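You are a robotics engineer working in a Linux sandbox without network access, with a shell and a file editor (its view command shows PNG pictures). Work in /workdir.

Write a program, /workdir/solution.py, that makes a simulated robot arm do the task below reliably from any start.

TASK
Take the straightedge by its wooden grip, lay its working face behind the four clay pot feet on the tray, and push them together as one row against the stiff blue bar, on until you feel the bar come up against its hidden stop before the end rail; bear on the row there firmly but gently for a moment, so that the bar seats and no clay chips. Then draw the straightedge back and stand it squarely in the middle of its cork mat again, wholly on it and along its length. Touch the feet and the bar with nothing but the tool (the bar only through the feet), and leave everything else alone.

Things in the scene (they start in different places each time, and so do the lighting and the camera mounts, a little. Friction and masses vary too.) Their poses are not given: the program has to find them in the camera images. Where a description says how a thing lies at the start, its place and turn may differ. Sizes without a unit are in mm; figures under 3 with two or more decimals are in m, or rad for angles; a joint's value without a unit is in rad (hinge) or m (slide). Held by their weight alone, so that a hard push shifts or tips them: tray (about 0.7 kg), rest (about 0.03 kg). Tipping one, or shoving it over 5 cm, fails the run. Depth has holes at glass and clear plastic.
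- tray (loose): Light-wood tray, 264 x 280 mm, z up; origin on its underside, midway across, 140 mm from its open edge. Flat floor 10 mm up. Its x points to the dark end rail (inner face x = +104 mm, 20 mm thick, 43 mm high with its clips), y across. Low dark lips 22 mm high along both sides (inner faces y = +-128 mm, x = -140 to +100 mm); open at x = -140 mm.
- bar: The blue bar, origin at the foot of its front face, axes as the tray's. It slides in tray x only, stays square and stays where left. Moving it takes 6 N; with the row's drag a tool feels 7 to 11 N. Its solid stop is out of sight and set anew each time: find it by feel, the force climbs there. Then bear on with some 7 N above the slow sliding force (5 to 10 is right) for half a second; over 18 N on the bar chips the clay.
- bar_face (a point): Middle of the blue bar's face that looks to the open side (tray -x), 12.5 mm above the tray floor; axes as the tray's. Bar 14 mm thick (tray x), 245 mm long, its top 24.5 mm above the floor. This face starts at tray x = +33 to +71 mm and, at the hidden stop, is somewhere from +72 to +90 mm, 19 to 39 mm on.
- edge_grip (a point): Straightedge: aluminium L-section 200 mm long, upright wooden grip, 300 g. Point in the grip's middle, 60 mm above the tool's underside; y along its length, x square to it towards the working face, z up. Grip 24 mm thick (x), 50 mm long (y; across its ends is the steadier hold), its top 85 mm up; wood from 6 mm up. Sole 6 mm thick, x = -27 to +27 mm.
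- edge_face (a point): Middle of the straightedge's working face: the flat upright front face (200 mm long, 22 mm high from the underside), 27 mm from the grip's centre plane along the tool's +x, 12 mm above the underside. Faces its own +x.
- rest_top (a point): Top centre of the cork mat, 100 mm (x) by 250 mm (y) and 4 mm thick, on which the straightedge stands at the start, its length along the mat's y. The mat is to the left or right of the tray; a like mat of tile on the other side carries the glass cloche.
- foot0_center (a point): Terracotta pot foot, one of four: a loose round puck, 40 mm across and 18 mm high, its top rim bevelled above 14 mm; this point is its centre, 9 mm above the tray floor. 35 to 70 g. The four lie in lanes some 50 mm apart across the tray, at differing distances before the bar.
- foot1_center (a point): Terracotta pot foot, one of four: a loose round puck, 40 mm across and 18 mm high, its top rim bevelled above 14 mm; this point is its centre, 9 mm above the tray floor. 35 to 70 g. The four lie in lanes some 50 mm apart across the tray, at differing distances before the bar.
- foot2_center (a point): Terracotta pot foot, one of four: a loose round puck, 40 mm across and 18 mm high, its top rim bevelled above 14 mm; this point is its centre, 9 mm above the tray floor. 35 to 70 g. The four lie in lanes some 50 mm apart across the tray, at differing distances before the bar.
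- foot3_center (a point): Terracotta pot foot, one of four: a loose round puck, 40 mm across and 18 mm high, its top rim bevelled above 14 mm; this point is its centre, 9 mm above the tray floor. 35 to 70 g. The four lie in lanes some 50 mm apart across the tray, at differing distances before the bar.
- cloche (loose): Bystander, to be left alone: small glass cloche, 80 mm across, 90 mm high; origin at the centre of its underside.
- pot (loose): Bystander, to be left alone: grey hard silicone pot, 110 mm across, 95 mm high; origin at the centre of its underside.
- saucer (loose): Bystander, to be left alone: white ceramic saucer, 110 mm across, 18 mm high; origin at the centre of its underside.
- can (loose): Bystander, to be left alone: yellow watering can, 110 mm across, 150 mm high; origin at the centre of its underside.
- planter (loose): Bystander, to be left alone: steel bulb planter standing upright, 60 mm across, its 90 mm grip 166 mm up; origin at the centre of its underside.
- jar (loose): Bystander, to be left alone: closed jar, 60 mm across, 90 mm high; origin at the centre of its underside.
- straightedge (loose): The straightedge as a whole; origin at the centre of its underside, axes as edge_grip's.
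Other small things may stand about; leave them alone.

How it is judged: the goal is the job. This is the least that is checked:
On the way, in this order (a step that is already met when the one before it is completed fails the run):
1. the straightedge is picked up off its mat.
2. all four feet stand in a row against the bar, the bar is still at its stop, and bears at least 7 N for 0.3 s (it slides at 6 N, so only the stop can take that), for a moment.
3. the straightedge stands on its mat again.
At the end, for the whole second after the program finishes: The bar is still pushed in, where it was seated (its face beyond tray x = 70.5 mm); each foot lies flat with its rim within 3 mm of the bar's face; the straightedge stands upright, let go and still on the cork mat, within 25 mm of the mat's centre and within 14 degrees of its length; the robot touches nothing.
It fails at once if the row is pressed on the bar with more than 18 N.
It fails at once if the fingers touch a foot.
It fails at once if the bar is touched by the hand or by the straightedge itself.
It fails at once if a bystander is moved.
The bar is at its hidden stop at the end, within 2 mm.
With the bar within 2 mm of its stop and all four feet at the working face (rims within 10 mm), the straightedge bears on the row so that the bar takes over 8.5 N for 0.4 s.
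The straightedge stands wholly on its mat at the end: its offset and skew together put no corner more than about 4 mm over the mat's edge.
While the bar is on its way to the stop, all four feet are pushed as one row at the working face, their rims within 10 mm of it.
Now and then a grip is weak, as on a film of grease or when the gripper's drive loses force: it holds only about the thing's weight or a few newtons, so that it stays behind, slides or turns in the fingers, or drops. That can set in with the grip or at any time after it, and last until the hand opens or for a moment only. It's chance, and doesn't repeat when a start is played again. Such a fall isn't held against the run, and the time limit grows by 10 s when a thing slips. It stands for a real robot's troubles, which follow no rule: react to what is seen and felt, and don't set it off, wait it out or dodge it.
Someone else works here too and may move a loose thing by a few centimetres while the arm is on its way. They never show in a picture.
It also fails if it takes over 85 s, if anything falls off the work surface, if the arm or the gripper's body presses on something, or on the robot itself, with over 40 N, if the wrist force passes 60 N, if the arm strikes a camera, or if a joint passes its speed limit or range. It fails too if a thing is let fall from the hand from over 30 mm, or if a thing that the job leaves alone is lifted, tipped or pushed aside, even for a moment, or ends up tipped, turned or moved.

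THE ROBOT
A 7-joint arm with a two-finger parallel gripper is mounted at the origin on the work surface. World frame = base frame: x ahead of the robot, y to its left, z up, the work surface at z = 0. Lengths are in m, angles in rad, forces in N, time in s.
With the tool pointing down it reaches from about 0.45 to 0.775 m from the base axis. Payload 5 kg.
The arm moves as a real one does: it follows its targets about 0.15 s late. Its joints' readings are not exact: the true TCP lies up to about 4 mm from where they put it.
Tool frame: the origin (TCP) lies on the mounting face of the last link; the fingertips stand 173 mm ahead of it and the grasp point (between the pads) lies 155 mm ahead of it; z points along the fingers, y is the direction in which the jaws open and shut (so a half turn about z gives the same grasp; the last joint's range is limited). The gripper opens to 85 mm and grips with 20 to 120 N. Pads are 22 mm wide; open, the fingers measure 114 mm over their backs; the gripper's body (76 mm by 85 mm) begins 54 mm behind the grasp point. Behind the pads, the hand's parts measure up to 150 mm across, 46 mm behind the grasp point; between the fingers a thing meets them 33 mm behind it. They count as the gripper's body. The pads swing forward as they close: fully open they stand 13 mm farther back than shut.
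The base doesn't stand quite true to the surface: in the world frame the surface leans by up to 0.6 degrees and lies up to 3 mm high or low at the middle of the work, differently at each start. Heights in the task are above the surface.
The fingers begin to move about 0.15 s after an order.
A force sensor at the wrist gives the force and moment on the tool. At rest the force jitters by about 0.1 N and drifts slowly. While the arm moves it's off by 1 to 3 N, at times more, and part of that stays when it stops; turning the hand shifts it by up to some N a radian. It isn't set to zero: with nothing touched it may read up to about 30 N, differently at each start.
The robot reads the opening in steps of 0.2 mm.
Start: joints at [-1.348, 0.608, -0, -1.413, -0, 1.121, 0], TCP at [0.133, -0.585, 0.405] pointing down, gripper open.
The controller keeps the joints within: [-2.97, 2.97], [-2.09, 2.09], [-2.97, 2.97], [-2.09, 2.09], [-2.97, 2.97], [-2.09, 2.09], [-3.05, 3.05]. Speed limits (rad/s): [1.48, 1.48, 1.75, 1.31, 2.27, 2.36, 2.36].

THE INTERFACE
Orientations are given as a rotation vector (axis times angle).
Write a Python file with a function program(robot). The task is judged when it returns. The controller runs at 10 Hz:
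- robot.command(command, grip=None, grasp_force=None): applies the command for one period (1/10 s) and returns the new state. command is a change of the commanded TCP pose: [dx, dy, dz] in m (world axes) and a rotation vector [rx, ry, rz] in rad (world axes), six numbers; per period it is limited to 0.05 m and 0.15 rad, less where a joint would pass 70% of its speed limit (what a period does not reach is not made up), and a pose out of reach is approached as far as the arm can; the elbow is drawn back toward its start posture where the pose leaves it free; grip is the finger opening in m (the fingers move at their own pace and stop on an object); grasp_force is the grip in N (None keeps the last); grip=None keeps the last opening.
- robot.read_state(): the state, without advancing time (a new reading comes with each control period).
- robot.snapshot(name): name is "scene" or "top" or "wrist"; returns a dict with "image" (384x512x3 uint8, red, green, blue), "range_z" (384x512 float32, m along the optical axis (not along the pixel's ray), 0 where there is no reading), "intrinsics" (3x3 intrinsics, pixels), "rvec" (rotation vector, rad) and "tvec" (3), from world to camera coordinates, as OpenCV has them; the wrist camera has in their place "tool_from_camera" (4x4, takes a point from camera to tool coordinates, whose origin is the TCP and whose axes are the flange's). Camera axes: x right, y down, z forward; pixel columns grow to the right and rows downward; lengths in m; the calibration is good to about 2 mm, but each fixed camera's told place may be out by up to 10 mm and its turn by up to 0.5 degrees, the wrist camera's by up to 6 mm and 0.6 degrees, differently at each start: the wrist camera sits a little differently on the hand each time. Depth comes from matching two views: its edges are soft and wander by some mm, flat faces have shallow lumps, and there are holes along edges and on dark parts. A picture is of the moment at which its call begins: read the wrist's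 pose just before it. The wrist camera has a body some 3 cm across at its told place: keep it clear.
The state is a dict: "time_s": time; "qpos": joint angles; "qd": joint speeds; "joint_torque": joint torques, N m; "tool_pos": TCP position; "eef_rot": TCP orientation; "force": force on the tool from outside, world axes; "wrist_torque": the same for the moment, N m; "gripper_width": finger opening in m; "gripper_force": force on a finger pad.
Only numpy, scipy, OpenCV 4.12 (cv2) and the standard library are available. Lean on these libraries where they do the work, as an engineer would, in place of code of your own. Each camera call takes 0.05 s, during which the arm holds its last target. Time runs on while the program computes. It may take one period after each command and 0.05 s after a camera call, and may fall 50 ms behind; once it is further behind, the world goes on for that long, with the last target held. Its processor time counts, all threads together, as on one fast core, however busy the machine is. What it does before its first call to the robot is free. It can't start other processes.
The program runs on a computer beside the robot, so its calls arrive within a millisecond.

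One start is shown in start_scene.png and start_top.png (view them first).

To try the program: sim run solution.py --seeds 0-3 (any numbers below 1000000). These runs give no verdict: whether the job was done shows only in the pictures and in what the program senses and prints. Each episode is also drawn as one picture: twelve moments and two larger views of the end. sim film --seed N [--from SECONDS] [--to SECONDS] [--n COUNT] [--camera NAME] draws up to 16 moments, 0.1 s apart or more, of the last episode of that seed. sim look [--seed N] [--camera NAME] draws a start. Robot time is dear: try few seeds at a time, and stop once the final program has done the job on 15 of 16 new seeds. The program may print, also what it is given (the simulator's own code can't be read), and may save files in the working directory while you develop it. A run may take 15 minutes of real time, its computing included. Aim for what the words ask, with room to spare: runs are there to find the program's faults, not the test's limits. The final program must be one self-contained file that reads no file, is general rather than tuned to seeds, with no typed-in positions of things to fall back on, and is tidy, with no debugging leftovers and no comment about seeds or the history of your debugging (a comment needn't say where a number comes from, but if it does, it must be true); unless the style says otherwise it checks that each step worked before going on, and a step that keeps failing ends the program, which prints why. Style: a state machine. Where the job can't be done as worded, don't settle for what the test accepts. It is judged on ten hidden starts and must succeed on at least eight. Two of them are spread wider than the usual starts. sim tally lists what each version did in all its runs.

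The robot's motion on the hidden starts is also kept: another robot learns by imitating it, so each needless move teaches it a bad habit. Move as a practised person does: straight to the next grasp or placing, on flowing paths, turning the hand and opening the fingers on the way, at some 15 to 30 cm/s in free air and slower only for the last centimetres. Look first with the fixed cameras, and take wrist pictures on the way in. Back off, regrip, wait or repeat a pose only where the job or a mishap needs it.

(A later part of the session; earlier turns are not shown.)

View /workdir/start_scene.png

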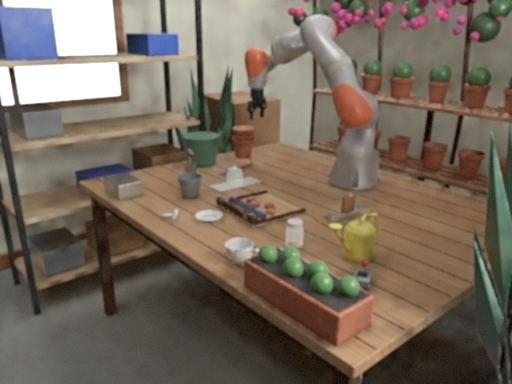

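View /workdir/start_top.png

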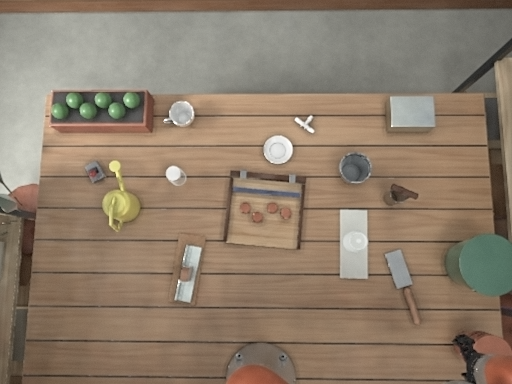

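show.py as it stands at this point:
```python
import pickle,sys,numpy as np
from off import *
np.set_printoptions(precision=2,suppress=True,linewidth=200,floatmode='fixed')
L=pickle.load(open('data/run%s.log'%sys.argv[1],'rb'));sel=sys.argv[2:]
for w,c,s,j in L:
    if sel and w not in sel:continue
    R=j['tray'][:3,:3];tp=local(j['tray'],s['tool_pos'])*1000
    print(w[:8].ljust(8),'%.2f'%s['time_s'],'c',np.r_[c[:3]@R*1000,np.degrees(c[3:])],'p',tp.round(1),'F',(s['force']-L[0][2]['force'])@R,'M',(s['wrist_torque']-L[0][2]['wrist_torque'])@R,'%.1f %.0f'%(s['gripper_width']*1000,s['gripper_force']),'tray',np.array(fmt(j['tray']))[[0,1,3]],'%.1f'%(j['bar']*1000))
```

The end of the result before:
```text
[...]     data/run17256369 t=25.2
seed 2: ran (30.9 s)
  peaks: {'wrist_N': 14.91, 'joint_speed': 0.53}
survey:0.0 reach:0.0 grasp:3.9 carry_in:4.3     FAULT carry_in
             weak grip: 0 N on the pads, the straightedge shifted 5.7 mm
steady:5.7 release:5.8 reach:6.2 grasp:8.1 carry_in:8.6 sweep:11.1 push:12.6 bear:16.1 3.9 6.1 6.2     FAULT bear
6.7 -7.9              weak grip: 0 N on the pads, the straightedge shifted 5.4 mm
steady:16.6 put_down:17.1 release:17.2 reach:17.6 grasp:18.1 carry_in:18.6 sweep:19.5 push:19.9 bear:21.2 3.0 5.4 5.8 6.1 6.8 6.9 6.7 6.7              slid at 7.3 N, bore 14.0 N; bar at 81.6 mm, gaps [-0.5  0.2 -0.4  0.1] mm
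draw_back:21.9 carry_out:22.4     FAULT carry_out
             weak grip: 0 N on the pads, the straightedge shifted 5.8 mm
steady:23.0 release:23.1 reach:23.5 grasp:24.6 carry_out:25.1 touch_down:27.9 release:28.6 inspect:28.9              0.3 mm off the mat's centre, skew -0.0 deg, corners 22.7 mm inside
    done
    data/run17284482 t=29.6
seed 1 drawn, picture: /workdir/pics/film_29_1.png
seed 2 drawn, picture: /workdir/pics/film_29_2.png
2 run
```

View /workdir/pics/film_29_1.png

```bash
cd /workdir; wc -l solution.py; sim film --seed 1 --from 5.7 --to 7.4 --n 12 --camera wrist; python3 show.py 17256369 | awk '$2>5.7 && $2<8' | cut -c1-150;  python3 show.py 17284482 | awk '$2>16.3 && $2<20' | cut -c1-170
```

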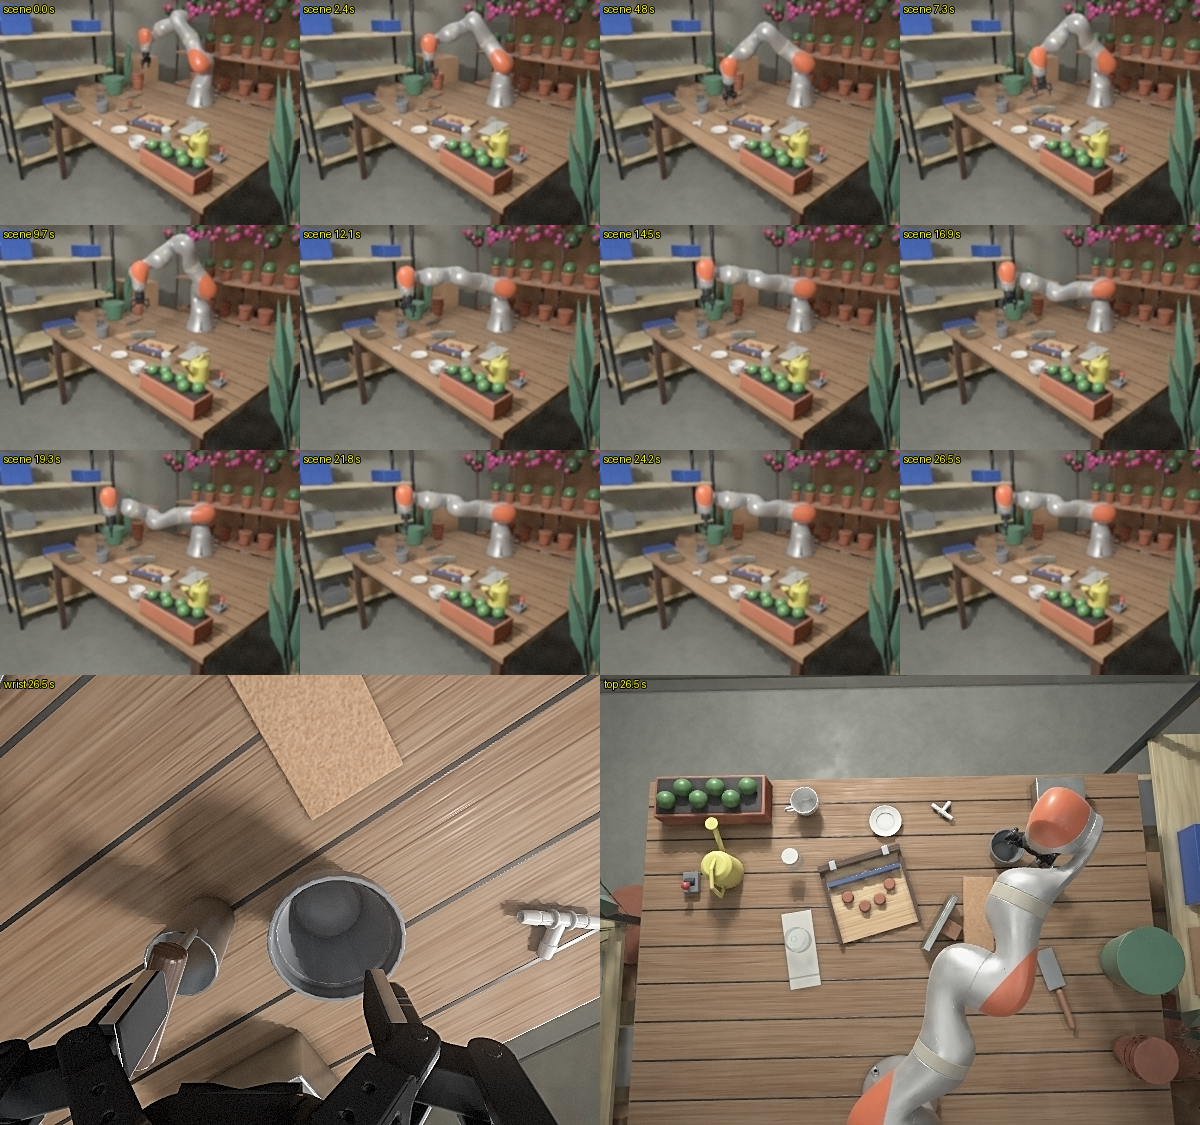

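```text
992 solution.py
picture: /workdir/pics/part_3_1.png
carry_in 5.75 c [ 4.28 22.89  0.55 -0.00  0.03 -4.45] p [-118.30 -241.50  268.60] F [ 0.86  5.48 -3.98] M [-0.18  0.06 -0.11] 48.9 114 tray [632.33 10
carry_in 5.85 c [ 3.29 22.97  0.00 -0.00  0.01 -4.49] p [-114.70 -222.80  268.90] F [ 0.76  4.82 -3.70] M [-0.13  0.04 -0.10] 48.9 114 tray [632.33 10
carry_in 5.95 c [ 2.27 23.01  0.00 -0.00  0.01 -4.53] p [-111.10 -201.20  269.10] F [ 0.39  5.54 -1.07] M [-0.09  0.04 -0.09] 54.7 0 tray [632.33 103.
steady   6.10 c [ 0.85  8.63  0.00 -0.00  0.00 -1.70] p [-107.90 -174.10  269.30] F [0.86 4.93 0.53] M [-0.48  0.00 -0.12] 56.0 1 tray [632.33 103.56 
release  6.25 c [0.00 0.00 0.00 0.00 0.00 0.00] p [-106.70 -162.40  269.40] F [2.24 5.61 0.93] M [-0.24 -0.11 -0.08] 56.0 1 tray [632.33 103.56  15.29
release  6.35 c [0.00 0.00 0.00 0.00 0.00 0.00] p [-106.70 -160.20  269.30] F [ 1.19  5.06 -1.14] M [-0.09  0.04 -0.12] 61.9 0 tray [632.33 103.56  15
release  6.45 c [0.00 0.00 0.00 0.00 0.00 0.00] p [-106.70 -159.60  269.30] F [ 1.29  5.19 -0.81] M [-0.05  0.06 -0.10] 75.8 0 tray [632.33 103.56  15
reach    6.60 c [0.00 0.00 7.00 1.72 0.11 0.00] p [-106.70 -159.30  270.00] F [ 1.42  5.29 -1.81] M [-0.07  0.06 -0.11] 85.0 0 tray [632.33 103.56  15
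reach    6.70 c [-0.29 -1.85 14.00  1.71  0.12  0.31] p [-106.70 -159.40  274.80] F [ 0.38  4.69 -1.68] M [-0.07  0.03 -0.11] 85.0 0 tray [632.33 103.
reach    6.80 c [-1.29 -7.97 10.73  1.71  0.14  1.27] p [-106.90 -161.20  284.80] F [ 1.17  6.56 -1.61] M [-0.05  0.04 -0.10] 85.0 0 tray [632.33 103.
reach    6.95 c [ -2.47 -14.06   3.73   1.71   0.19   2.22] p [-108.00 -168.60  297.90] F [0.98 6.85 0.13] M [-0.07  0.05 -0.12] 85.0 0 tray [632.33 1
reach    7.05 c [ -2.77 -13.13   0.00   1.70   0.25   2.10] p [-109.70 -178.20  302.20] F [ 1.76  5.40 -0.22] M [-0.15  0.05 -0.11] 85.0 0 tray [632.3
reach    7.15 c [-2.36 -9.63  0.00  1.69  0.30  1.60] p [-112.10 -190.10  303.90] F [1.13 5.60 0.13] M [-0.23  0.05 -0.10] 85.0 0 tray [632.33 103.56 
reach    7.30 c [-1.68 -6.16  0.00  1.49  0.29  1.08] p [-115.20 -203.30  304.60] F [ 0.73  4.48 -0.58] M [-0.27  0.04 -0.12] 85.0 0 tray [632.33 103.
reach    7.40 c [-0.73 -2.44  0.00  0.74  0.15  0.45] p [-116.70 -208.90  304.70] F [ 0.87  4.26 -0.11] M [-0.29  0.05 -0.09] 85.0 0 tray [632.33 103.
reach    7.50 c [-0.01  0.00  0.00  0.37  0.08  0.04] p [-117.70 -212.60  304.70] F [0.74 4.54 0.21] M [-0.30  0.05 -0.09] 85.0 0 tray [632.33 103.56 
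search   7.65 c [0.00 0.00 0.00 0.00 0.00 0.00] p [-118.20 -214.30  304.70] F [ 0.95  4.73 -0.13] M [-0.31  0.02 -0.12] 85.0 0 tray [632.33 103.56  15
search   7.75 c [ 0.00  0.00  7.00 -1.66 -0.39 -0.18] p [-118.30 -214.50  305.40] F [ 0.71  4.45 -0.63] M [-0.29  0.05 -0.11] 85.0 0 tray [632.33 103.
search   7.85 c [ 0.00  0.00 14.00 -1.67 -0.40 -0.15] p [-118.30 -214.60  310.30] F [ 0.48  5.64 -1.61] M [-0.29  0.06 -0.10] 85.0 0 tray [632.33 103.
search   7.95 c [ 0.00  0.00 18.00 -1.67 -0.40 -0.12] p [-118.30 -214.60  321.00] F [ 1.56  5.05 -0.88] M [-0.26  0.05 -0.12] 85.0 0 tray [632.33 103.
bear     16.35 c [ 0.01 -0.00  0.00 -0.00 -0.00  0.00] p [ 17.10  -0.60 224.60] F [-13.60   1.72   0.85] M [ 0.20  3.61 -0.05] 48.9 114 tray [586.06 -48.59 -14.48] 61.4
bear     16.45 c [ 0.06 -0.00  0.00 -0.00  0.00 -0.00] p [ 17.10  -0.60 224.60] F [-14.10   1.53   1.04] M [ 0.21  3.69 -0.04] 48.9 114 tray [586.06 -48.59 -14.48] 61.4
bear     16.60 c [-0.00  0.00 -0.00 -0.00  0.00 -0.00] p [ 17.90  -0.70 225.00] F [ 0.46  1.29 -0.17] M [ 0.14  0.16 -0.07] 51.9 0 tray [586.06 -48.59 -14.48] 61.4
steady   16.75 c [0.00 0.00 0.00 0.00 0.00 0.00] p [ 18.00  -0.70 225.00] F [ 0.33  1.49 -0.32] M [ 0.14  0.17 -0.05] 51.9 0 tray [586.06 -48.59 -14.48] 61.4
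steady   16.90 c [0.00 0.00 0.00 0.00 0.00 0.00] p [ 18.00  -0.70 225.00] F [ 0.34  1.40 -0.35] M [ 0.15  0.15 -0.04] 51.9 0 tray [586.06 -48.59 -14.48] 61.4
steady   17.05 c [0.00 0.00 0.00 0.00 0.00 0.00] p [ 18.10  -0.70 225.40] F [-0.77  0.51  9.61] M [ 0.30  0.44 -0.02] 48.9 112 tray [586.06 -48.59 -14.48] 61.4
put_down 17.20 c [-4.00  0.00  0.33  0.00  0.00 -0.00] p [ 16.70  -1.10 225.40] F [2.89 1.29 5.18] M [ 0.34 -0.14 -0.06] 48.9 112 tray [587.18 -48.48 -14.50] 81.5
release  17.35 c [0.00 0.00 0.00 0.00 0.00 0.00] p [ 14.00  -1.00 225.40] F [0.99 1.74 1.28] M [ 0.42  0.06 -0.08] 48.9 113 tray [587.18 -48.48 -14.50] 81.5
release  17.45 c [0.00 0.00 0.00 0.00 0.00 0.00] p [ 13.20  -1.10 225.40] F [ 0.41  1.40 -0.61] M [ 0.17  0.17 -0.05] 54.8 0 tray [587.18 -48.48 -14.50] 81.5
release  17.55 c [0.00 0.00 0.00 0.00 0.00 0.00] p [ 13.00  -1.10 225.40] F [ 0.38  1.41 -0.59] M [ 0.15  0.18 -0.05] 69.0 0 tray [587.18 -48.48 -14.50] 81.5
reach    17.70 c [-3.49 -0.10  0.00 -0.04 -0.06  0.04] p [ 12.60  -1.10 225.40] F [ 1.07  1.24 -0.87] M [ 0.13  0.14 -0.04] 84.9 0 tray [587.18 -48.48 -14.50] 81.5
reach    17.80 c [ 0.00 -0.00  0.00 -0.02 -0.03 -0.00] p [ 10.80  -1.10 225.40] F [ 0.39  1.12 -0.36] M [ 0.16  0.20 -0.06] 85.0 0 tray [587.18 -48.48 -14.50] 81.5
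reach    17.90 c [-0.00 -0.00  0.00 -0.01 -0.01 -0.00] p [  9.90  -1.10 225.40] F [ 0.14  1.31 -0.41] M [ 0.15  0.15 -0.03] 85.0 0 tray [587.18 -48.48 -14.50] 81.5
reach    18.05 c [-0.05 -0.13 -4.63  0.00 -0.02 -0.04] p [  9.50  -1.20 224.90] F [0.69 1.37 0.40] M [ 0.15  0.17 -0.04] 85.0 0 tray [587.18 -48.48 -14.50] 81.5
reach    18.15 c [-0.00  0.00 -0.36  0.00 -0.01  0.00] p [  9.40  -1.20 222.60] F [ 0.52  1.34 -1.04] M [ 0.15  0.18 -0.06] 85.0 0 tray [587.18 -48.48 -14.50] 81.5
grasp    18.25 c [0.00 0.00 0.00 0.00 0.00 0.00] p [  9.40  -1.30 221.10] F [ 0.60  1.55 -0.31] M [ 0.15  0.18 -0.06] 85.0 0 tray [587.18 -48.48 -14.50] 81.5
grasp    18.35 c [0.00 0.00 0.00 0.00 0.00 0.00] p [  9.40  -1.30 220.60] F [ 0.73  1.34 -0.38] M [ 0.13  0.17 -0.04] 79.4 0 tray [587.18 -48.48 -14.50] 81.5
grasp    18.45 c [0.00 0.00 0.00 0.00 0.00 0.00] p [  9.40  -1.30 220.40] F [ 0.59  1.48 -0.24] M [ 0.15  0.16 -0.05] 65.8 0 tray [587.18 -48.48 -14.50] 81.5
grasp    18.55 c [0.00 0.00 0.80 0.00 0.00 0.00] p [  9.40  -1.30 220.50] F [ 0.23  1.67 -0.57] M [ 0.14  0.17 -0.05] 51.2 0 tray [587.18 -48.48 -14.50] 81.5
grasp    18.65 c [0.00 0.00 0.00 0.00 0.00 0.00] p [  9.40  -1.30 220.90] F [ 0.82  1.70 -1.74] M [ 0.31  0.12 -0.07] 48.9 113 tray [587.18 -48.48 -14.50] 81.5
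carry_in 18.80 c [ 0.00  0.00  7.00  0.44  1.66 -0.00] p [  9.30  -1.30 221.70] F [ 0.81  1.64 -4.28] M [ 0.15  0.14 -0.03] 48.9 114 tray [587.18 -48.48 -14.50] 81.5
carry_in 18.90 c [-3.45  1.11 14.00  0.22  0.83  0.08] p [  8.90  -1.20 226.60] F [ 1.17  1.25 -5.35] M [ 0.14  0.11 -0.04] 48.9 114 tray [587.18 -48.48 -14.50] 81.5
carry_in 19.05 c [-8.24 -0.09  7.00 -0.30 -1.22 -0.05] p [  6.20  -0.50 239.10] F [ 1.08  1.40 -3.62] M [ 0.16  0.08 -0.05] 48.9 114 tray [586.86 -48.27 -14.57] 81.6
carry_in 19.15 c [-4.24 -0.08  0.00 -0.15 -0.61 -0.03] p [  1.20  -0.40 245.20] F [ 0.57  1.32 -2.36] M [ 0.16  0.15 -0.05] 48.9 114 tray [586.86 -48.27 -14.57] 81.6
carry_in 19.25 c [-0.13 -0.01 -7.00 -0.08 -0.30 -0.00] p [ -3.30  -0.40 247.20] F [-0.16  1.22 -1.81] M [ 0.17  0.20 -0.04] 48.9 114 tray [586.86 -48.27 -14.57] 81.6
carry_in 19.40 c [ 0.19 -0.24 -9.94 -0.04 -0.13  0.08] p [ -5.50  -0.00 242.50] F [ 0.43  1.42 -2.13] M [ 0.16  0.16 -0.05] 48.9 114 tray [586.54 -48.65 -14.48] 81.9
carry_in 19.50 c [-0.00 -0.00 -5.94 -0.02 -0.07 -0.00] p [ -5.80  -0.20 236.00] F [ 0.75  1.29 -3.71] M [ 0.15  0.17 -0.04] 48.9 114 tray [586.54 -48.65 -14.48] 81.9
sweep    19.60 c [ 7.00  0.03 -1.37 -0.01 -0.03 -0.00] p [ -5.20  -0.20 229.80] F [-0.73  1.11 -4.22] M [ 0.15  0.25 -0.06] 48.9 114 tray [586.54 -48.65 -14.48] 81.9
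sweep    19.70 c [ 7.00 -0.00  0.00 -0.00 -0.02 -0.00] p [ -1.10  -0.20 226.50] F [-0.05  1.20 -4.03] M [ 0.16  0.21 -0.05] 48.9 114 tray [586.54 -48.65 -14.48] 81.9
sweep    19.85 c [ 2.97  0.23  0.06  0.00 -0.03  0.01] p [  6.20  -0.20 225.10] F [ 0.45  0.89 -3.68] M [ 0.14  0.16 -0.04] 48.9 114 tray [586.62 -48.68 -14.50] 81.9
push     19.95 c [ 0.50 -0.00  0.00  0.00  0.00  0.00] p [  9.20  -0.10 224.90] F [ 1.13  1.51 -3.70] M [ 0.16  0.16 -0.05] 48.9 114 tray [586.62 -48.68 -14.50] 81.9
```

View /workdir/pics/part_3_1.png

```bash
cd /workdir; sed -n '525,$p' solution.py
```

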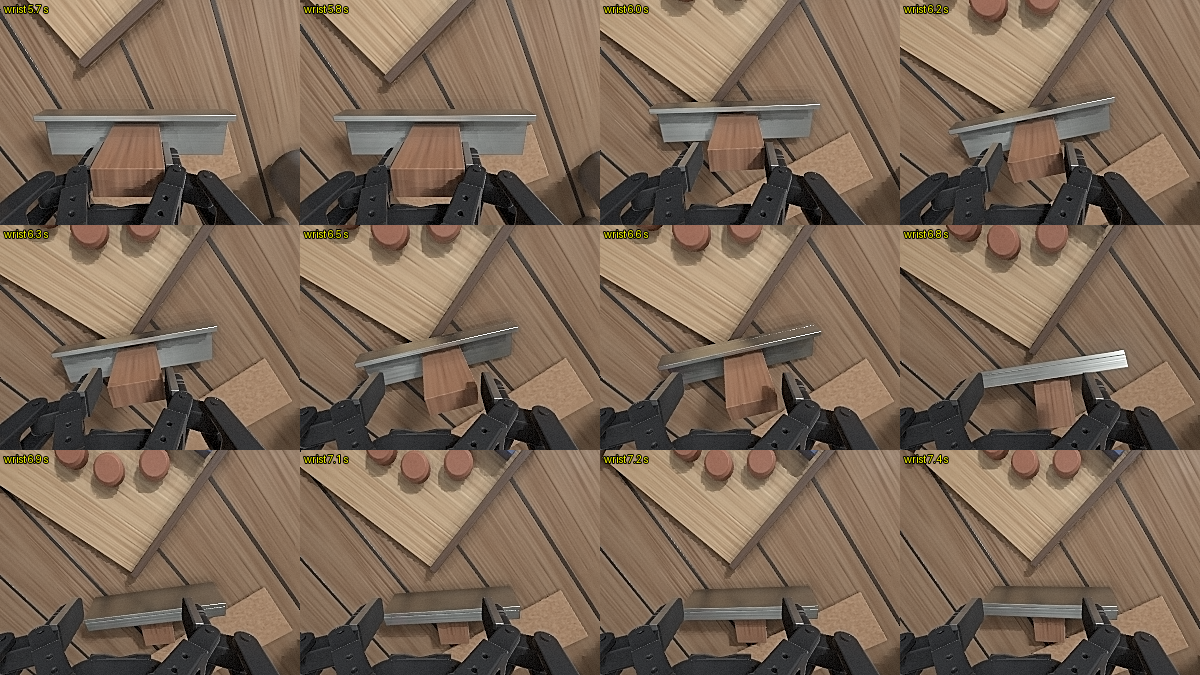

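```text

# ---------------------------------------------------------------------------- the job

class Mishap(Exception):
    """The straightedge is not where it should be in the hand; carries the state to go on with."""


class Job:
    """The state machine.  Each state is a method that returns the next state, or None at the end.

    survey > reach > grasp > carry_in > sweep > push > bear > draw_back > carry_out > touch_down
    > release > inspect.  A slip leads through steady and put_down, or after a drop through
    search, back to reach, and the job goes on from where it had got to.
    """

    def __init__(self, robot):
        self.robot, self.arm = robot, Arm(robot)
        self.mount = self.view = self.obstacles = None
        self.tool = None                # the straightedge in the world
        self.in_hand = None             # the straightedge in the hand, while it is held
        self.last_firm = None           # the same, when it was last known to sit firmly
        self.mat = self.tray = None     # in the table's plane
        self.bar_face = None            # tray x
        self.feet = np.empty((0, 2))    # tray x and y
        self.lane = 0.0                 # tray y of the row's middle
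        self.tare = None                # pushing load with nothing in the way
        self.sliding = SLIDING_RANGE[0]
        self.earliest_stop = None       # tray x
        self.advances = np.zeros(3)     # the last steps along the tray
        self.bar_seen = self.slipped = self.seated = self.placed = False
        self.grasps = self.mishaps = self.seatings = self.cycles_blind = 0

    def run(self):
        state = self.survey
        while state:
            print(f"{self.arm.state['time_s']:5.1f} s  {state.__name__}")
            try:
                state = state()
            except Mishap as mishap:
                reason, state = mishap.args
                print(f"         {reason}")
                self.mishaps += 1
                if self.mishaps > MAX_MISHAPS:
                    raise Failure("the straightedge keeps slipping in the fingers") from None

    def cycles(self, seconds, complaint):
        """The control periods of a step that has to finish in a given time."""
        yield from range(round(seconds / DT))
        raise Failure(complaint)

    # -- looking and feeling

    def look(self):
        state = self.arm.state = self.robot.read_state()
        shot = self.robot.snapshot("wrist")
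        self.view = WristView(shot, self.arm.pose, state["gripper_width"], self.mount,
                              self.view and self.view.table)
        self.cycles_blind = 0

    def look_for_tool(self):
        self.look()
        tool = self.view.find_straightedge(self.tool[:3, 3])
        if tool is not None:
            self.tool = tool
        return tool is not None

    def holding(self):
        width, force = self.arm.state["gripper_width"], self.arm.state["gripper_force"]
        return width > 0.044 or (width > 0.015 and force > 20)

    def look_in_hand(self):
        """Measure how the straightedge sits in the hand; returns how far it has shifted."""
        if not self.holding():
            raise Mishap("the straightedge has dropped", self.search)
        pinched = self.arm.state["gripper_force"] > 1
        self.look()
        tool = self.view.fit_straightedge(self.view.hand @ self.in_hand)
        if tool is None:
            tool = self.view.find_straightedge(self.view.hand[:3, 3])
        if tool is None:
            raise Mishap("the straightedge is lost from sight",
                         self.touch_down if pinched and self.arm.support < -1 else self.search)
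        self.tool, self.in_hand = tool, relative(self.view.hand, tool)
        if not pinched and box_distance(local(self.in_hand, GRASP_POINT), GRIP) > 0.015:
            raise Mishap("the straightedge has dropped", self.search)
        return np.linalg.norm(moved(self.in_hand, SOLE_CORNERS)
                              - moved(self.last_firm, SOLE_CORNERS), axis=1).max()

    def watch_grip(self, every, aloft=False):
        """Feel the grip, and look at it every few periods.  True if a picture was taken."""
        squeeze = self.arm.state["gripper_force"]
        weak = squeeze < 0.3 * GRASP_FORCE and not self.slipped
        light = aloft and self.arm.support > -1
        self.cycles_blind += 1
        if self.cycles_blind < every and self.holding() and not weak and not light:
            return False
        shift = self.look_in_hand()
        if weak or shift > (0.010 if self.slipped else 0.005):
            self.slipped = True
            raise Mishap(f"weak grip: {squeeze:.0f} N on the pads, "
                         f"the straightedge shifted {shift * 1000:.1f} mm", self.steady)
        return True

    def update_mat(self):
        self.view.leave_out(self.tool)
        mat = self.view.fit_mat(self.mat)
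        if mat is not None:
            self.mat = mat
        return mat is not None

    def update_tray(self):
        """Bring tray, bar and feet up to date.  True if the tray was in view."""
        self.view.leave_out(self.tool)
        tray = self.view.fit_tray(self.tray)
        if tray is None:
            return False
        bar = self.view.bar(tray)
        if bar is not None:
            self.bar_seen = True
            self.bar_face, tray = bar[0], tray @ planar(bar[0], 0, bar[1]) @ planar(-bar[0], 0)
        self.tray = tray
        feet = self.view.feet(tray)
        if len(feet) < 4:               # those out of view are taken to lie where they did
            apart = np.abs(self.feet[:, None, 1] - feet[:, 1]).min(1, initial=1) > 0.025
            feet = np.r_[feet, self.feet[apart]]
        self.feet = feet
        if len(feet) == 4:
            self.lane = np.clip((feet[:, 1].min() + feet[:, 1].max()) / 2, -0.018, 0.018)
        return True

    def pushing_load(self):
        """The force with which the tool pushes along the tray, and the moment about the hand."""
        state = self.arm.state
        return np.array([-state["force"] @ self.tray[:3, 0], state["wrist_torque"][2]])

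    # -- places; poses of the straightedge are in the table's frame here

    def standing(self):
        return self.view.to_table(self.tool)

    def sole_height(self):
        return moved(self.standing(), SOLE_CORNERS)[:, 2].min()

    def face_x(self, tool):
        """The tray x of the working face, for a pose of the straightedge in the world."""
        return moved(relative(self.view.to_world(self.tray), tool), np.array([FACE_X, 0, 0.006]))[0]

    def hand_for(self, pose):
        return self.view.to_world(pose) @ np.linalg.inv(self.in_hand)

    def on_tray(self, face_x, lift=SKIM):
        return self.tray @ planar(face_x - FACE_X, self.lane, 0, FLOOR_TOP + lift)

    def rearmost_rim(self):
        return self.feet[:, 0].min(initial=self.bar_face - FOOT_RADIUS) - FOOT_RADIUS

    def between_lips(self, pose):
        """Whether the straightedge is over the tray's floor, behind the feet."""
        pose = relative(self.tray, pose)
        corners = moved(pose, SOLE_CORNERS)
        return (np.abs(corners[:, 1]).max() < FLOOR[1, 1] - 0.002 and pose[0, 3] > -0.130
                and abs(yaw_of(pose)) < 0.2 and pose[0, 3] + FACE_X < self.rearmost_rim() + 0.005)

    def ground_under(self, pose):
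        """The height of the flat ground under the straightedge; None if it is not clear."""
        if self.between_lips(pose):
            return FLOOR_TOP
        outline = moved(pose, np.array([[x, y, 0] for x in SOLE[:, 0]
                                        for y in np.linspace(*SOLE[:, 1], 11)]))
        if (box_distance(local(self.tray, outline), TRAY).min() < 0.015
                or box_distance(local(pose, self.obstacles), SOLE[:, :2]).min(initial=1) < 0.03):
            return None
        return MAT_TOP if box_distance(local(self.mat, outline), MAT).min() < 0 else 0.0

    def carry_height(self, goal):
        """The height at which the straightedge clears everything on its way to a goal."""
        place, end = self.arm.target.copy(), coordinates(self.hand_for(goal))
        height = CARRY_HEIGHT
        for steps_left in range(16, 0, -1):
            place[[0, 1, 3]] += way_to(place, end) * [1, 1, 1 / TURN_LENGTH] / steps_left
            points = local(planar(*place[[0, 1, 3]]), self.obstacles)
            swept = box_distance(points, SOLE[:, :2]) < 0.02
            height = max(height, points[swept, 2].max(initial=0) + 0.02)
        return height

    def carry(self, goal, height, may_land=True):
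        """One period of carrying, coming down as the goal nears.  Returns the way still to go."""
        hand = self.hand_for(goal)
        distance, lift = self.arm.distance_to(hand), max(height - goal[2, 3], 0)
        rise = np.interp(distance, [0.004, 0.005 + 0.8 * lift], [0, lift]) if may_land else lift
        self.arm.steer(hand, rise)
        return max(self.arm.distance_to(hand), abs(self.arm.target[2] - hand[2, 3]))

    def push_step(self, advance, force, moment):
        """Advance along the tray, turning a little so that both ends of the row bear alike."""
        twist = np.clip(0.002 * moment, -0.001, 0.001) if force > 4 else 0.0
        self.advances = np.r_[self.advances[1:], advance]
        self.arm.step(np.r_[advance * self.view.to_world(self.tray)[:3, 0], twist, 0, 0])

    # -- states

    def survey(self):
        self.mount = wrist_camera_mount(self.robot.snapshot("wrist"))
        for _ in self.cycles(0.5, "the top camera does not show the straightedge and the tray"):
            top = TopView(self.robot.snapshot("top"))
            self.tool, tray = top.straightedge(), top.tray()
            if self.tool is not None and tray is not None:
                self.tray, self.bar_face = tray
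                self.mat = planar(*self.tool[:2, 3], yaw_of(self.tool))
                self.obstacles = top.obstacles(self.tool)
                return self.reach
            self.arm.step()

    def reach(self):
        """Come down over the grip, following it with the wrist camera."""
        arm, cycles_unseen = self.arm, np.inf
        for _ in self.cycles(12, "could not bring the hand to the straightedge's grip"):
            hand = self.tool @ transform(FLIP, [0, 0, GRIP_TOP + GRIP_DEPTH])
            distance = arm.distance_to(hand)
            rise = np.interp(distance, [0.008, 0.018, 0.15, 0.4], [0, 0.055, 0.14, 0.18])
            if cycles_unseen > 6:
                rise = max(rise, min(0.1, arm.target[2] - hand[2, 3]))
            elif distance < 0.001 and np.linalg.norm(hand[:3, 3] - arm.state["tool_pos"]) < 0.004:
                return self.grasp
            arm.steer(hand, rise)
            cycles_unseen += 1
            self.cycles_blind += 1
            if distance < 0.2 and self.cycles_blind >= 3:
                if self.look_for_tool():
                    cycles_unseen = 0
                    if not self.grasps:
                        self.update_mat()
                elif distance < 0.002 and cycles_unseen > 12:
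                    return self.search

    def grasp(self):
        self.grasps += 1
        if self.grasps > MAX_GRASPS:
            raise Failure("could not get a lasting grip on the straightedge")
        self.arm.opening, width = 0.0, OPEN
        for cycle in self.cycles(3, "the fingers do not close"):
            # The pads swing forward as they squeeze; rising a little keeps that off the ground.
            self.arm.step(np.array([0, 0, 0.0008 if cycle == 3 else 0, 0, 0, 0]))
            state = self.arm.state
            settled = cycle > 3 and abs(state["gripper_width"] - width) < 0.0005
            width = state["gripper_width"]
            if settled or state["gripper_force"] > 0.8 * GRASP_FORCE:
                break
        self.look()
        tool = self.view.fit_straightedge(self.tool)
        self.slipped = self.placed = False
        if tool is None or abs(width - 2 * GRIP[1, 1]) > 0.005:
            print(f"         missed the grip: fingers {width * 1000:.1f} mm apart")
            return self.release
        self.tool = tool
        self.in_hand = self.last_firm = relative(self.view.hand, tool)
        self.cycles_blind = 1
        if self.grasps > 1:
            self.update_tray()
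        if self.between_lips(self.standing()) and self.standing()[2, 3] < FLOOR_TOP + SKIM:
            return self.draw_back if self.seated else self.sweep
        return self.carry_out if self.seated else self.carry_in

    def carry_in(self):
        """Lift the straightedge and lay its face behind the feet."""
        def goal():
            return self.on_tray(self.rearmost_rim() - 0.020 if len(self.feet) else -0.100)

        height, seen = self.carry_height(goal()), False
        for _ in self.cycles(10, "could not lay the straightedge behind the feet"):
            if self.carry(goal(), height, seen and len(self.feet) > 0) < 0.005:
                return self.steady if self.slipped else self.sweep
            if self.watch_grip(3, True) and self.arm.distance_to(self.hand_for(goal())) < 0.2:
                seen = self.update_tray()

    def sweep(self):
        """Gather the feet at the face and bring them up to the bar, square to it."""
        loads = []
        self.advances = np.zeros(3)
        for _ in self.cycles(8, "could not bring the row up to the bar"):
            loads.append(self.pushing_load())
            self.tare = np.median(loads, axis=0)
            hand = self.hand_for(self.on_tray(self.bar_face - 2 * FOOT_RADIUS
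                                              - (0.003 if self.bar_seen else 0.012)))
            arrived = self.bar_seen and self.arm.distance_to(hand) < 0.0015
            if len(loads) > 3 and (arrived or loads[-1][0] - self.tare[0] > 5):
                return self.push
            self.arm.steer(hand, speed=SWEEP_SPEED)
            if self.watch_grip(3):
                self.update_tray()

    def push(self):
        """Slide the bar slowly, learning its sliding force, until the force climbs."""
        if self.earliest_stop is None:
            self.earliest_stop = max(STOP_RANGE[0], self.bar_face + LEAST_TRAVEL)
        forces = []
        for _ in self.cycles(12, "the bar does not come to its stop"):
            force, moment = self.pushing_load() - self.tare
            forces = forces[-4:] + [force]
            if len(forces) == 5 and np.ptp(forces) < 1.0:
                self.sliding = np.clip(np.median(forces), self.sliding, SLIDING_RANGE[1])
            row_front = self.face_x(hand_pose(self.arm.target) @ self.in_hand) + 2 * FOOT_RADIUS
            may_stop = row_front > self.earliest_stop - 0.004
            if force > (self.sliding if may_stop else SLIDING_RANGE[1]) + STOP_RISE:
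                return self.bear
            if row_front > STOP_RANGE[1] + 0.012:
                raise Failure("felt no stop where the bar should have met it")
            self.watch_grip(4)
            self.push_step((FEEL_SPEED if may_stop else PUSH_SPEED) * DT, force, moment)

    def bear(self):
        """Hold the row against the stop, firmly but gently, then check the row by sight."""
        held = 0.0
        for cycle in self.cycles(5, "could not hold the bearing force at the stop"):
            force, moment = self.pushing_load() - self.tare
            excess = force - self.sliding
            print(f"DBG bear {force:.1f} {excess:.1f} {moment:.2f}")
            # On a slick table the tray creeps before the full force is reached.
            enough = BEAR_FORCE - (1.8 if cycle < 15 else 3.5)
            held = held + DT if enough < excess < BEAR_FORCE + 2.5 else 0.0
            if held > BEAR_TIME + DT / 2:
                break
            if cycle > 0:
                self.watch_grip(4)
            if cycle > 5 and excess < 3:
                return self.push
            wanting = (BEAR_FORCE - excess) / STIFFNESS - UNDONE @ self.advances
            self.push_step(np.clip(0.6 * wanting, -0.001, 0.0004), force, moment)
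        self.watch_grip(1)
        self.update_tray()
        gaps = self.bar_face - FOOT_RADIUS - self.feet[:, 0]
        print(f"         slid at {self.sliding:.1f} N, bore {force:.1f} N; bar at "
              f"{self.bar_face * 1000:.1f} mm, gaps {np.round(gaps * 1000, 1)} mm")
        self.seated = (len(gaps) == 4 and gaps.max() < 0.0025
                       and self.bar_face > STOP_RANGE[0] - 0.005)
        self.seatings += 1
        if not self.seated and self.seatings > 2:
            raise Failure("the row is not seated against the bar at its stop")
        return self.draw_back

    def draw_back(self):
        """Draw the face straight back from the row, rising once it is clear."""
        start = self.face_x(self.tool)
        goal = self.on_tray(min(start - 0.02, self.bar_face - (0.150 if self.seated else 0.060)))
        hand = self.hand_for(goal)
        whole = self.arm.distance_to(hand)
        for _ in self.cycles(4, "could not draw the straightedge back"):
            left = self.arm.distance_to(hand)
            if not self.seated and left < 0.002:
                return self.sweep
            if self.seated and left < min(0.06, whole / 2):
                return self.carry_out
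            rise = np.interp(whole - left, [0.005, 0.060], [0, 0.030]) if self.seated else 0.0
            self.arm.steer(hand, rise)
            self.watch_grip(3)

    def carry_out(self):
        """Carry the straightedge to the middle of its mat, wherever that now lies."""
        def goal():
            return self.mat @ planar(0, 0, 0, MAT_TOP + 0.0007)

        height, seen = self.carry_height(goal()), False
        for _ in self.cycles(10, "could not bring the straightedge over its mat"):
            left = self.carry(goal(), height, seen)
            if left < 0.001:
                self.placed = True
                return self.touch_down
            if self.watch_grip(3, True) and left < 0.2:
                seen = self.update_mat() or seen

    def steady(self):
        """Stop after a slip and see what has become of the straightedge."""
        for _ in range(3):
            self.arm.brake()
            if self.look_in_hand() > 0.015 and self.sole_height() < 0.025:
                return self.release
        self.last_firm = self.in_hand
        self.update_tray()
        pose = self.standing()
        nearly_home = self.seated and np.linalg.norm((pose - self.mat)[:2, 3]) < 0.06
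        if self.ground_under(pose) is None or nearly_home:
            return self.carry_out if self.seated else self.carry_in
        return self.put_down

    def put_down(self):
        """Lower a slipping straightedge where it is, just clear of the row, for a fresh grip."""
        arm, ground = self.arm, self.ground_under(self.standing())
        goal = hand_pose(arm.target)
        if ground == FLOOR_TOP and self.rearmost_rim() - self.face_x(self.tool) < 0.004:
            goal[:3, 3] -= 0.004 * self.tray[:3, 0]
        for _ in self.cycles(5, "could not put the slipping straightedge down"):
            clearance = self.sole_height() - ground
            landing = self.view.hand[2, 3] - max(clearance - 0.001, 0)
            goal[2, 3] = max(landing, arm.target[2] - 0.012)
            if arm.distance_to(goal) < 0.001:
                if clearance < 0.0005 or arm.support > 2:
                    return self.release
                if arm.target[2] < landing + 0.001:
                    return self.touch_down
            arm.steer(goal)
            self.look_in_hand()

    def touch_down(self):
        """Sink until the ground is felt to take the straightedge's weight."""
        arm = self.arm
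        for cycle in self.cycles(15, "felt no ground under the straightedge"):
            if (cycle > 0 and arm.support > -0.8) or not self.holding():
                return self.release
            if cycle == 0 or np.linalg.norm(arm.lag) > 0.002:
                arm.brake()
            else:
                arm.step(np.array([0, 0, -0.00025 if cycle < 15 else -0.0005, 0, 0, 0]))

    def release(self):
        arm = self.arm
        arm.opening = OPEN
        if self.placed:
            arm.step(np.array([0, 0, np.clip(0.0003 - arm.lag[2], 0, 0.001), 0, 0, 0]))
        for _ in self.cycles(2, "the fingers do not open"):
            if arm.state["gripper_width"] > 0.066:
                break
            arm.brake()
        if self.placed:
            return self.inspect
        return self.reach if self.look_for_tool() else self.search

    def search(self):
        """Rise with the hand open until the straightedge comes into view."""
        arm = self.arm
        arm.opening = OPEN
        arm.brake()
        end = arm.target.copy()
        end[2], end[4:] = 0.38, 0
        for cycle in self.cycles(5, "cannot find the straightedge"):
            arm.steer(hand_pose(end))
            if cycle >= 3 and cycle % 2 and self.look_for_tool():
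                return self.reach
            if cycle == 20:
                tool = TopView(self.robot.snapshot("top")).straightedge()
                if tool is not None and np.linalg.norm((tool - self.tool)[:2, 3]) > 0.02:
                    self.tool = tool
                    return self.reach

    def inspect(self):
        """Lift the hand clear, and check on the way that the tool stands wholly on its mat."""
        arm, seen = self.arm, False
        clear = planar(0, 0, 0, 0.07) @ hand_pose(arm.target)
        for cycle in self.cycles(3, "could not lift the hand clear"):
            arm.steer(clear)
            if cycle >= 3 and not seen:
                seen = self.look_for_tool() and self.update_mat()
            if clear[2, 3] - arm.state["tool_pos"][2] < 0.01:
                break
        if not seen:
            raise Failure("cannot see whether the straightedge stands on its mat")
        pose = relative(self.mat, self.standing())
        margin = -box_distance(moved(pose, SOLE_CORNERS), MAT).max()
        print(f"         {np.hypot(*pose[:2, 3]) * 1000:.1f} mm off the mat's centre, skew "
              f"{np.degrees(yaw_of(pose)):.1f} deg, corners {margin * 1000:.1f} mm inside")
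        return None if margin > 0.008 and pose[2, 2] > 0.99 else self.reach


def program(robot):
    try:
        Job(robot).run()
        print("done: the row is seated and the straightedge is back on its mat")
    except Failure as failure:
        print(f"stopped: {failure}")
```

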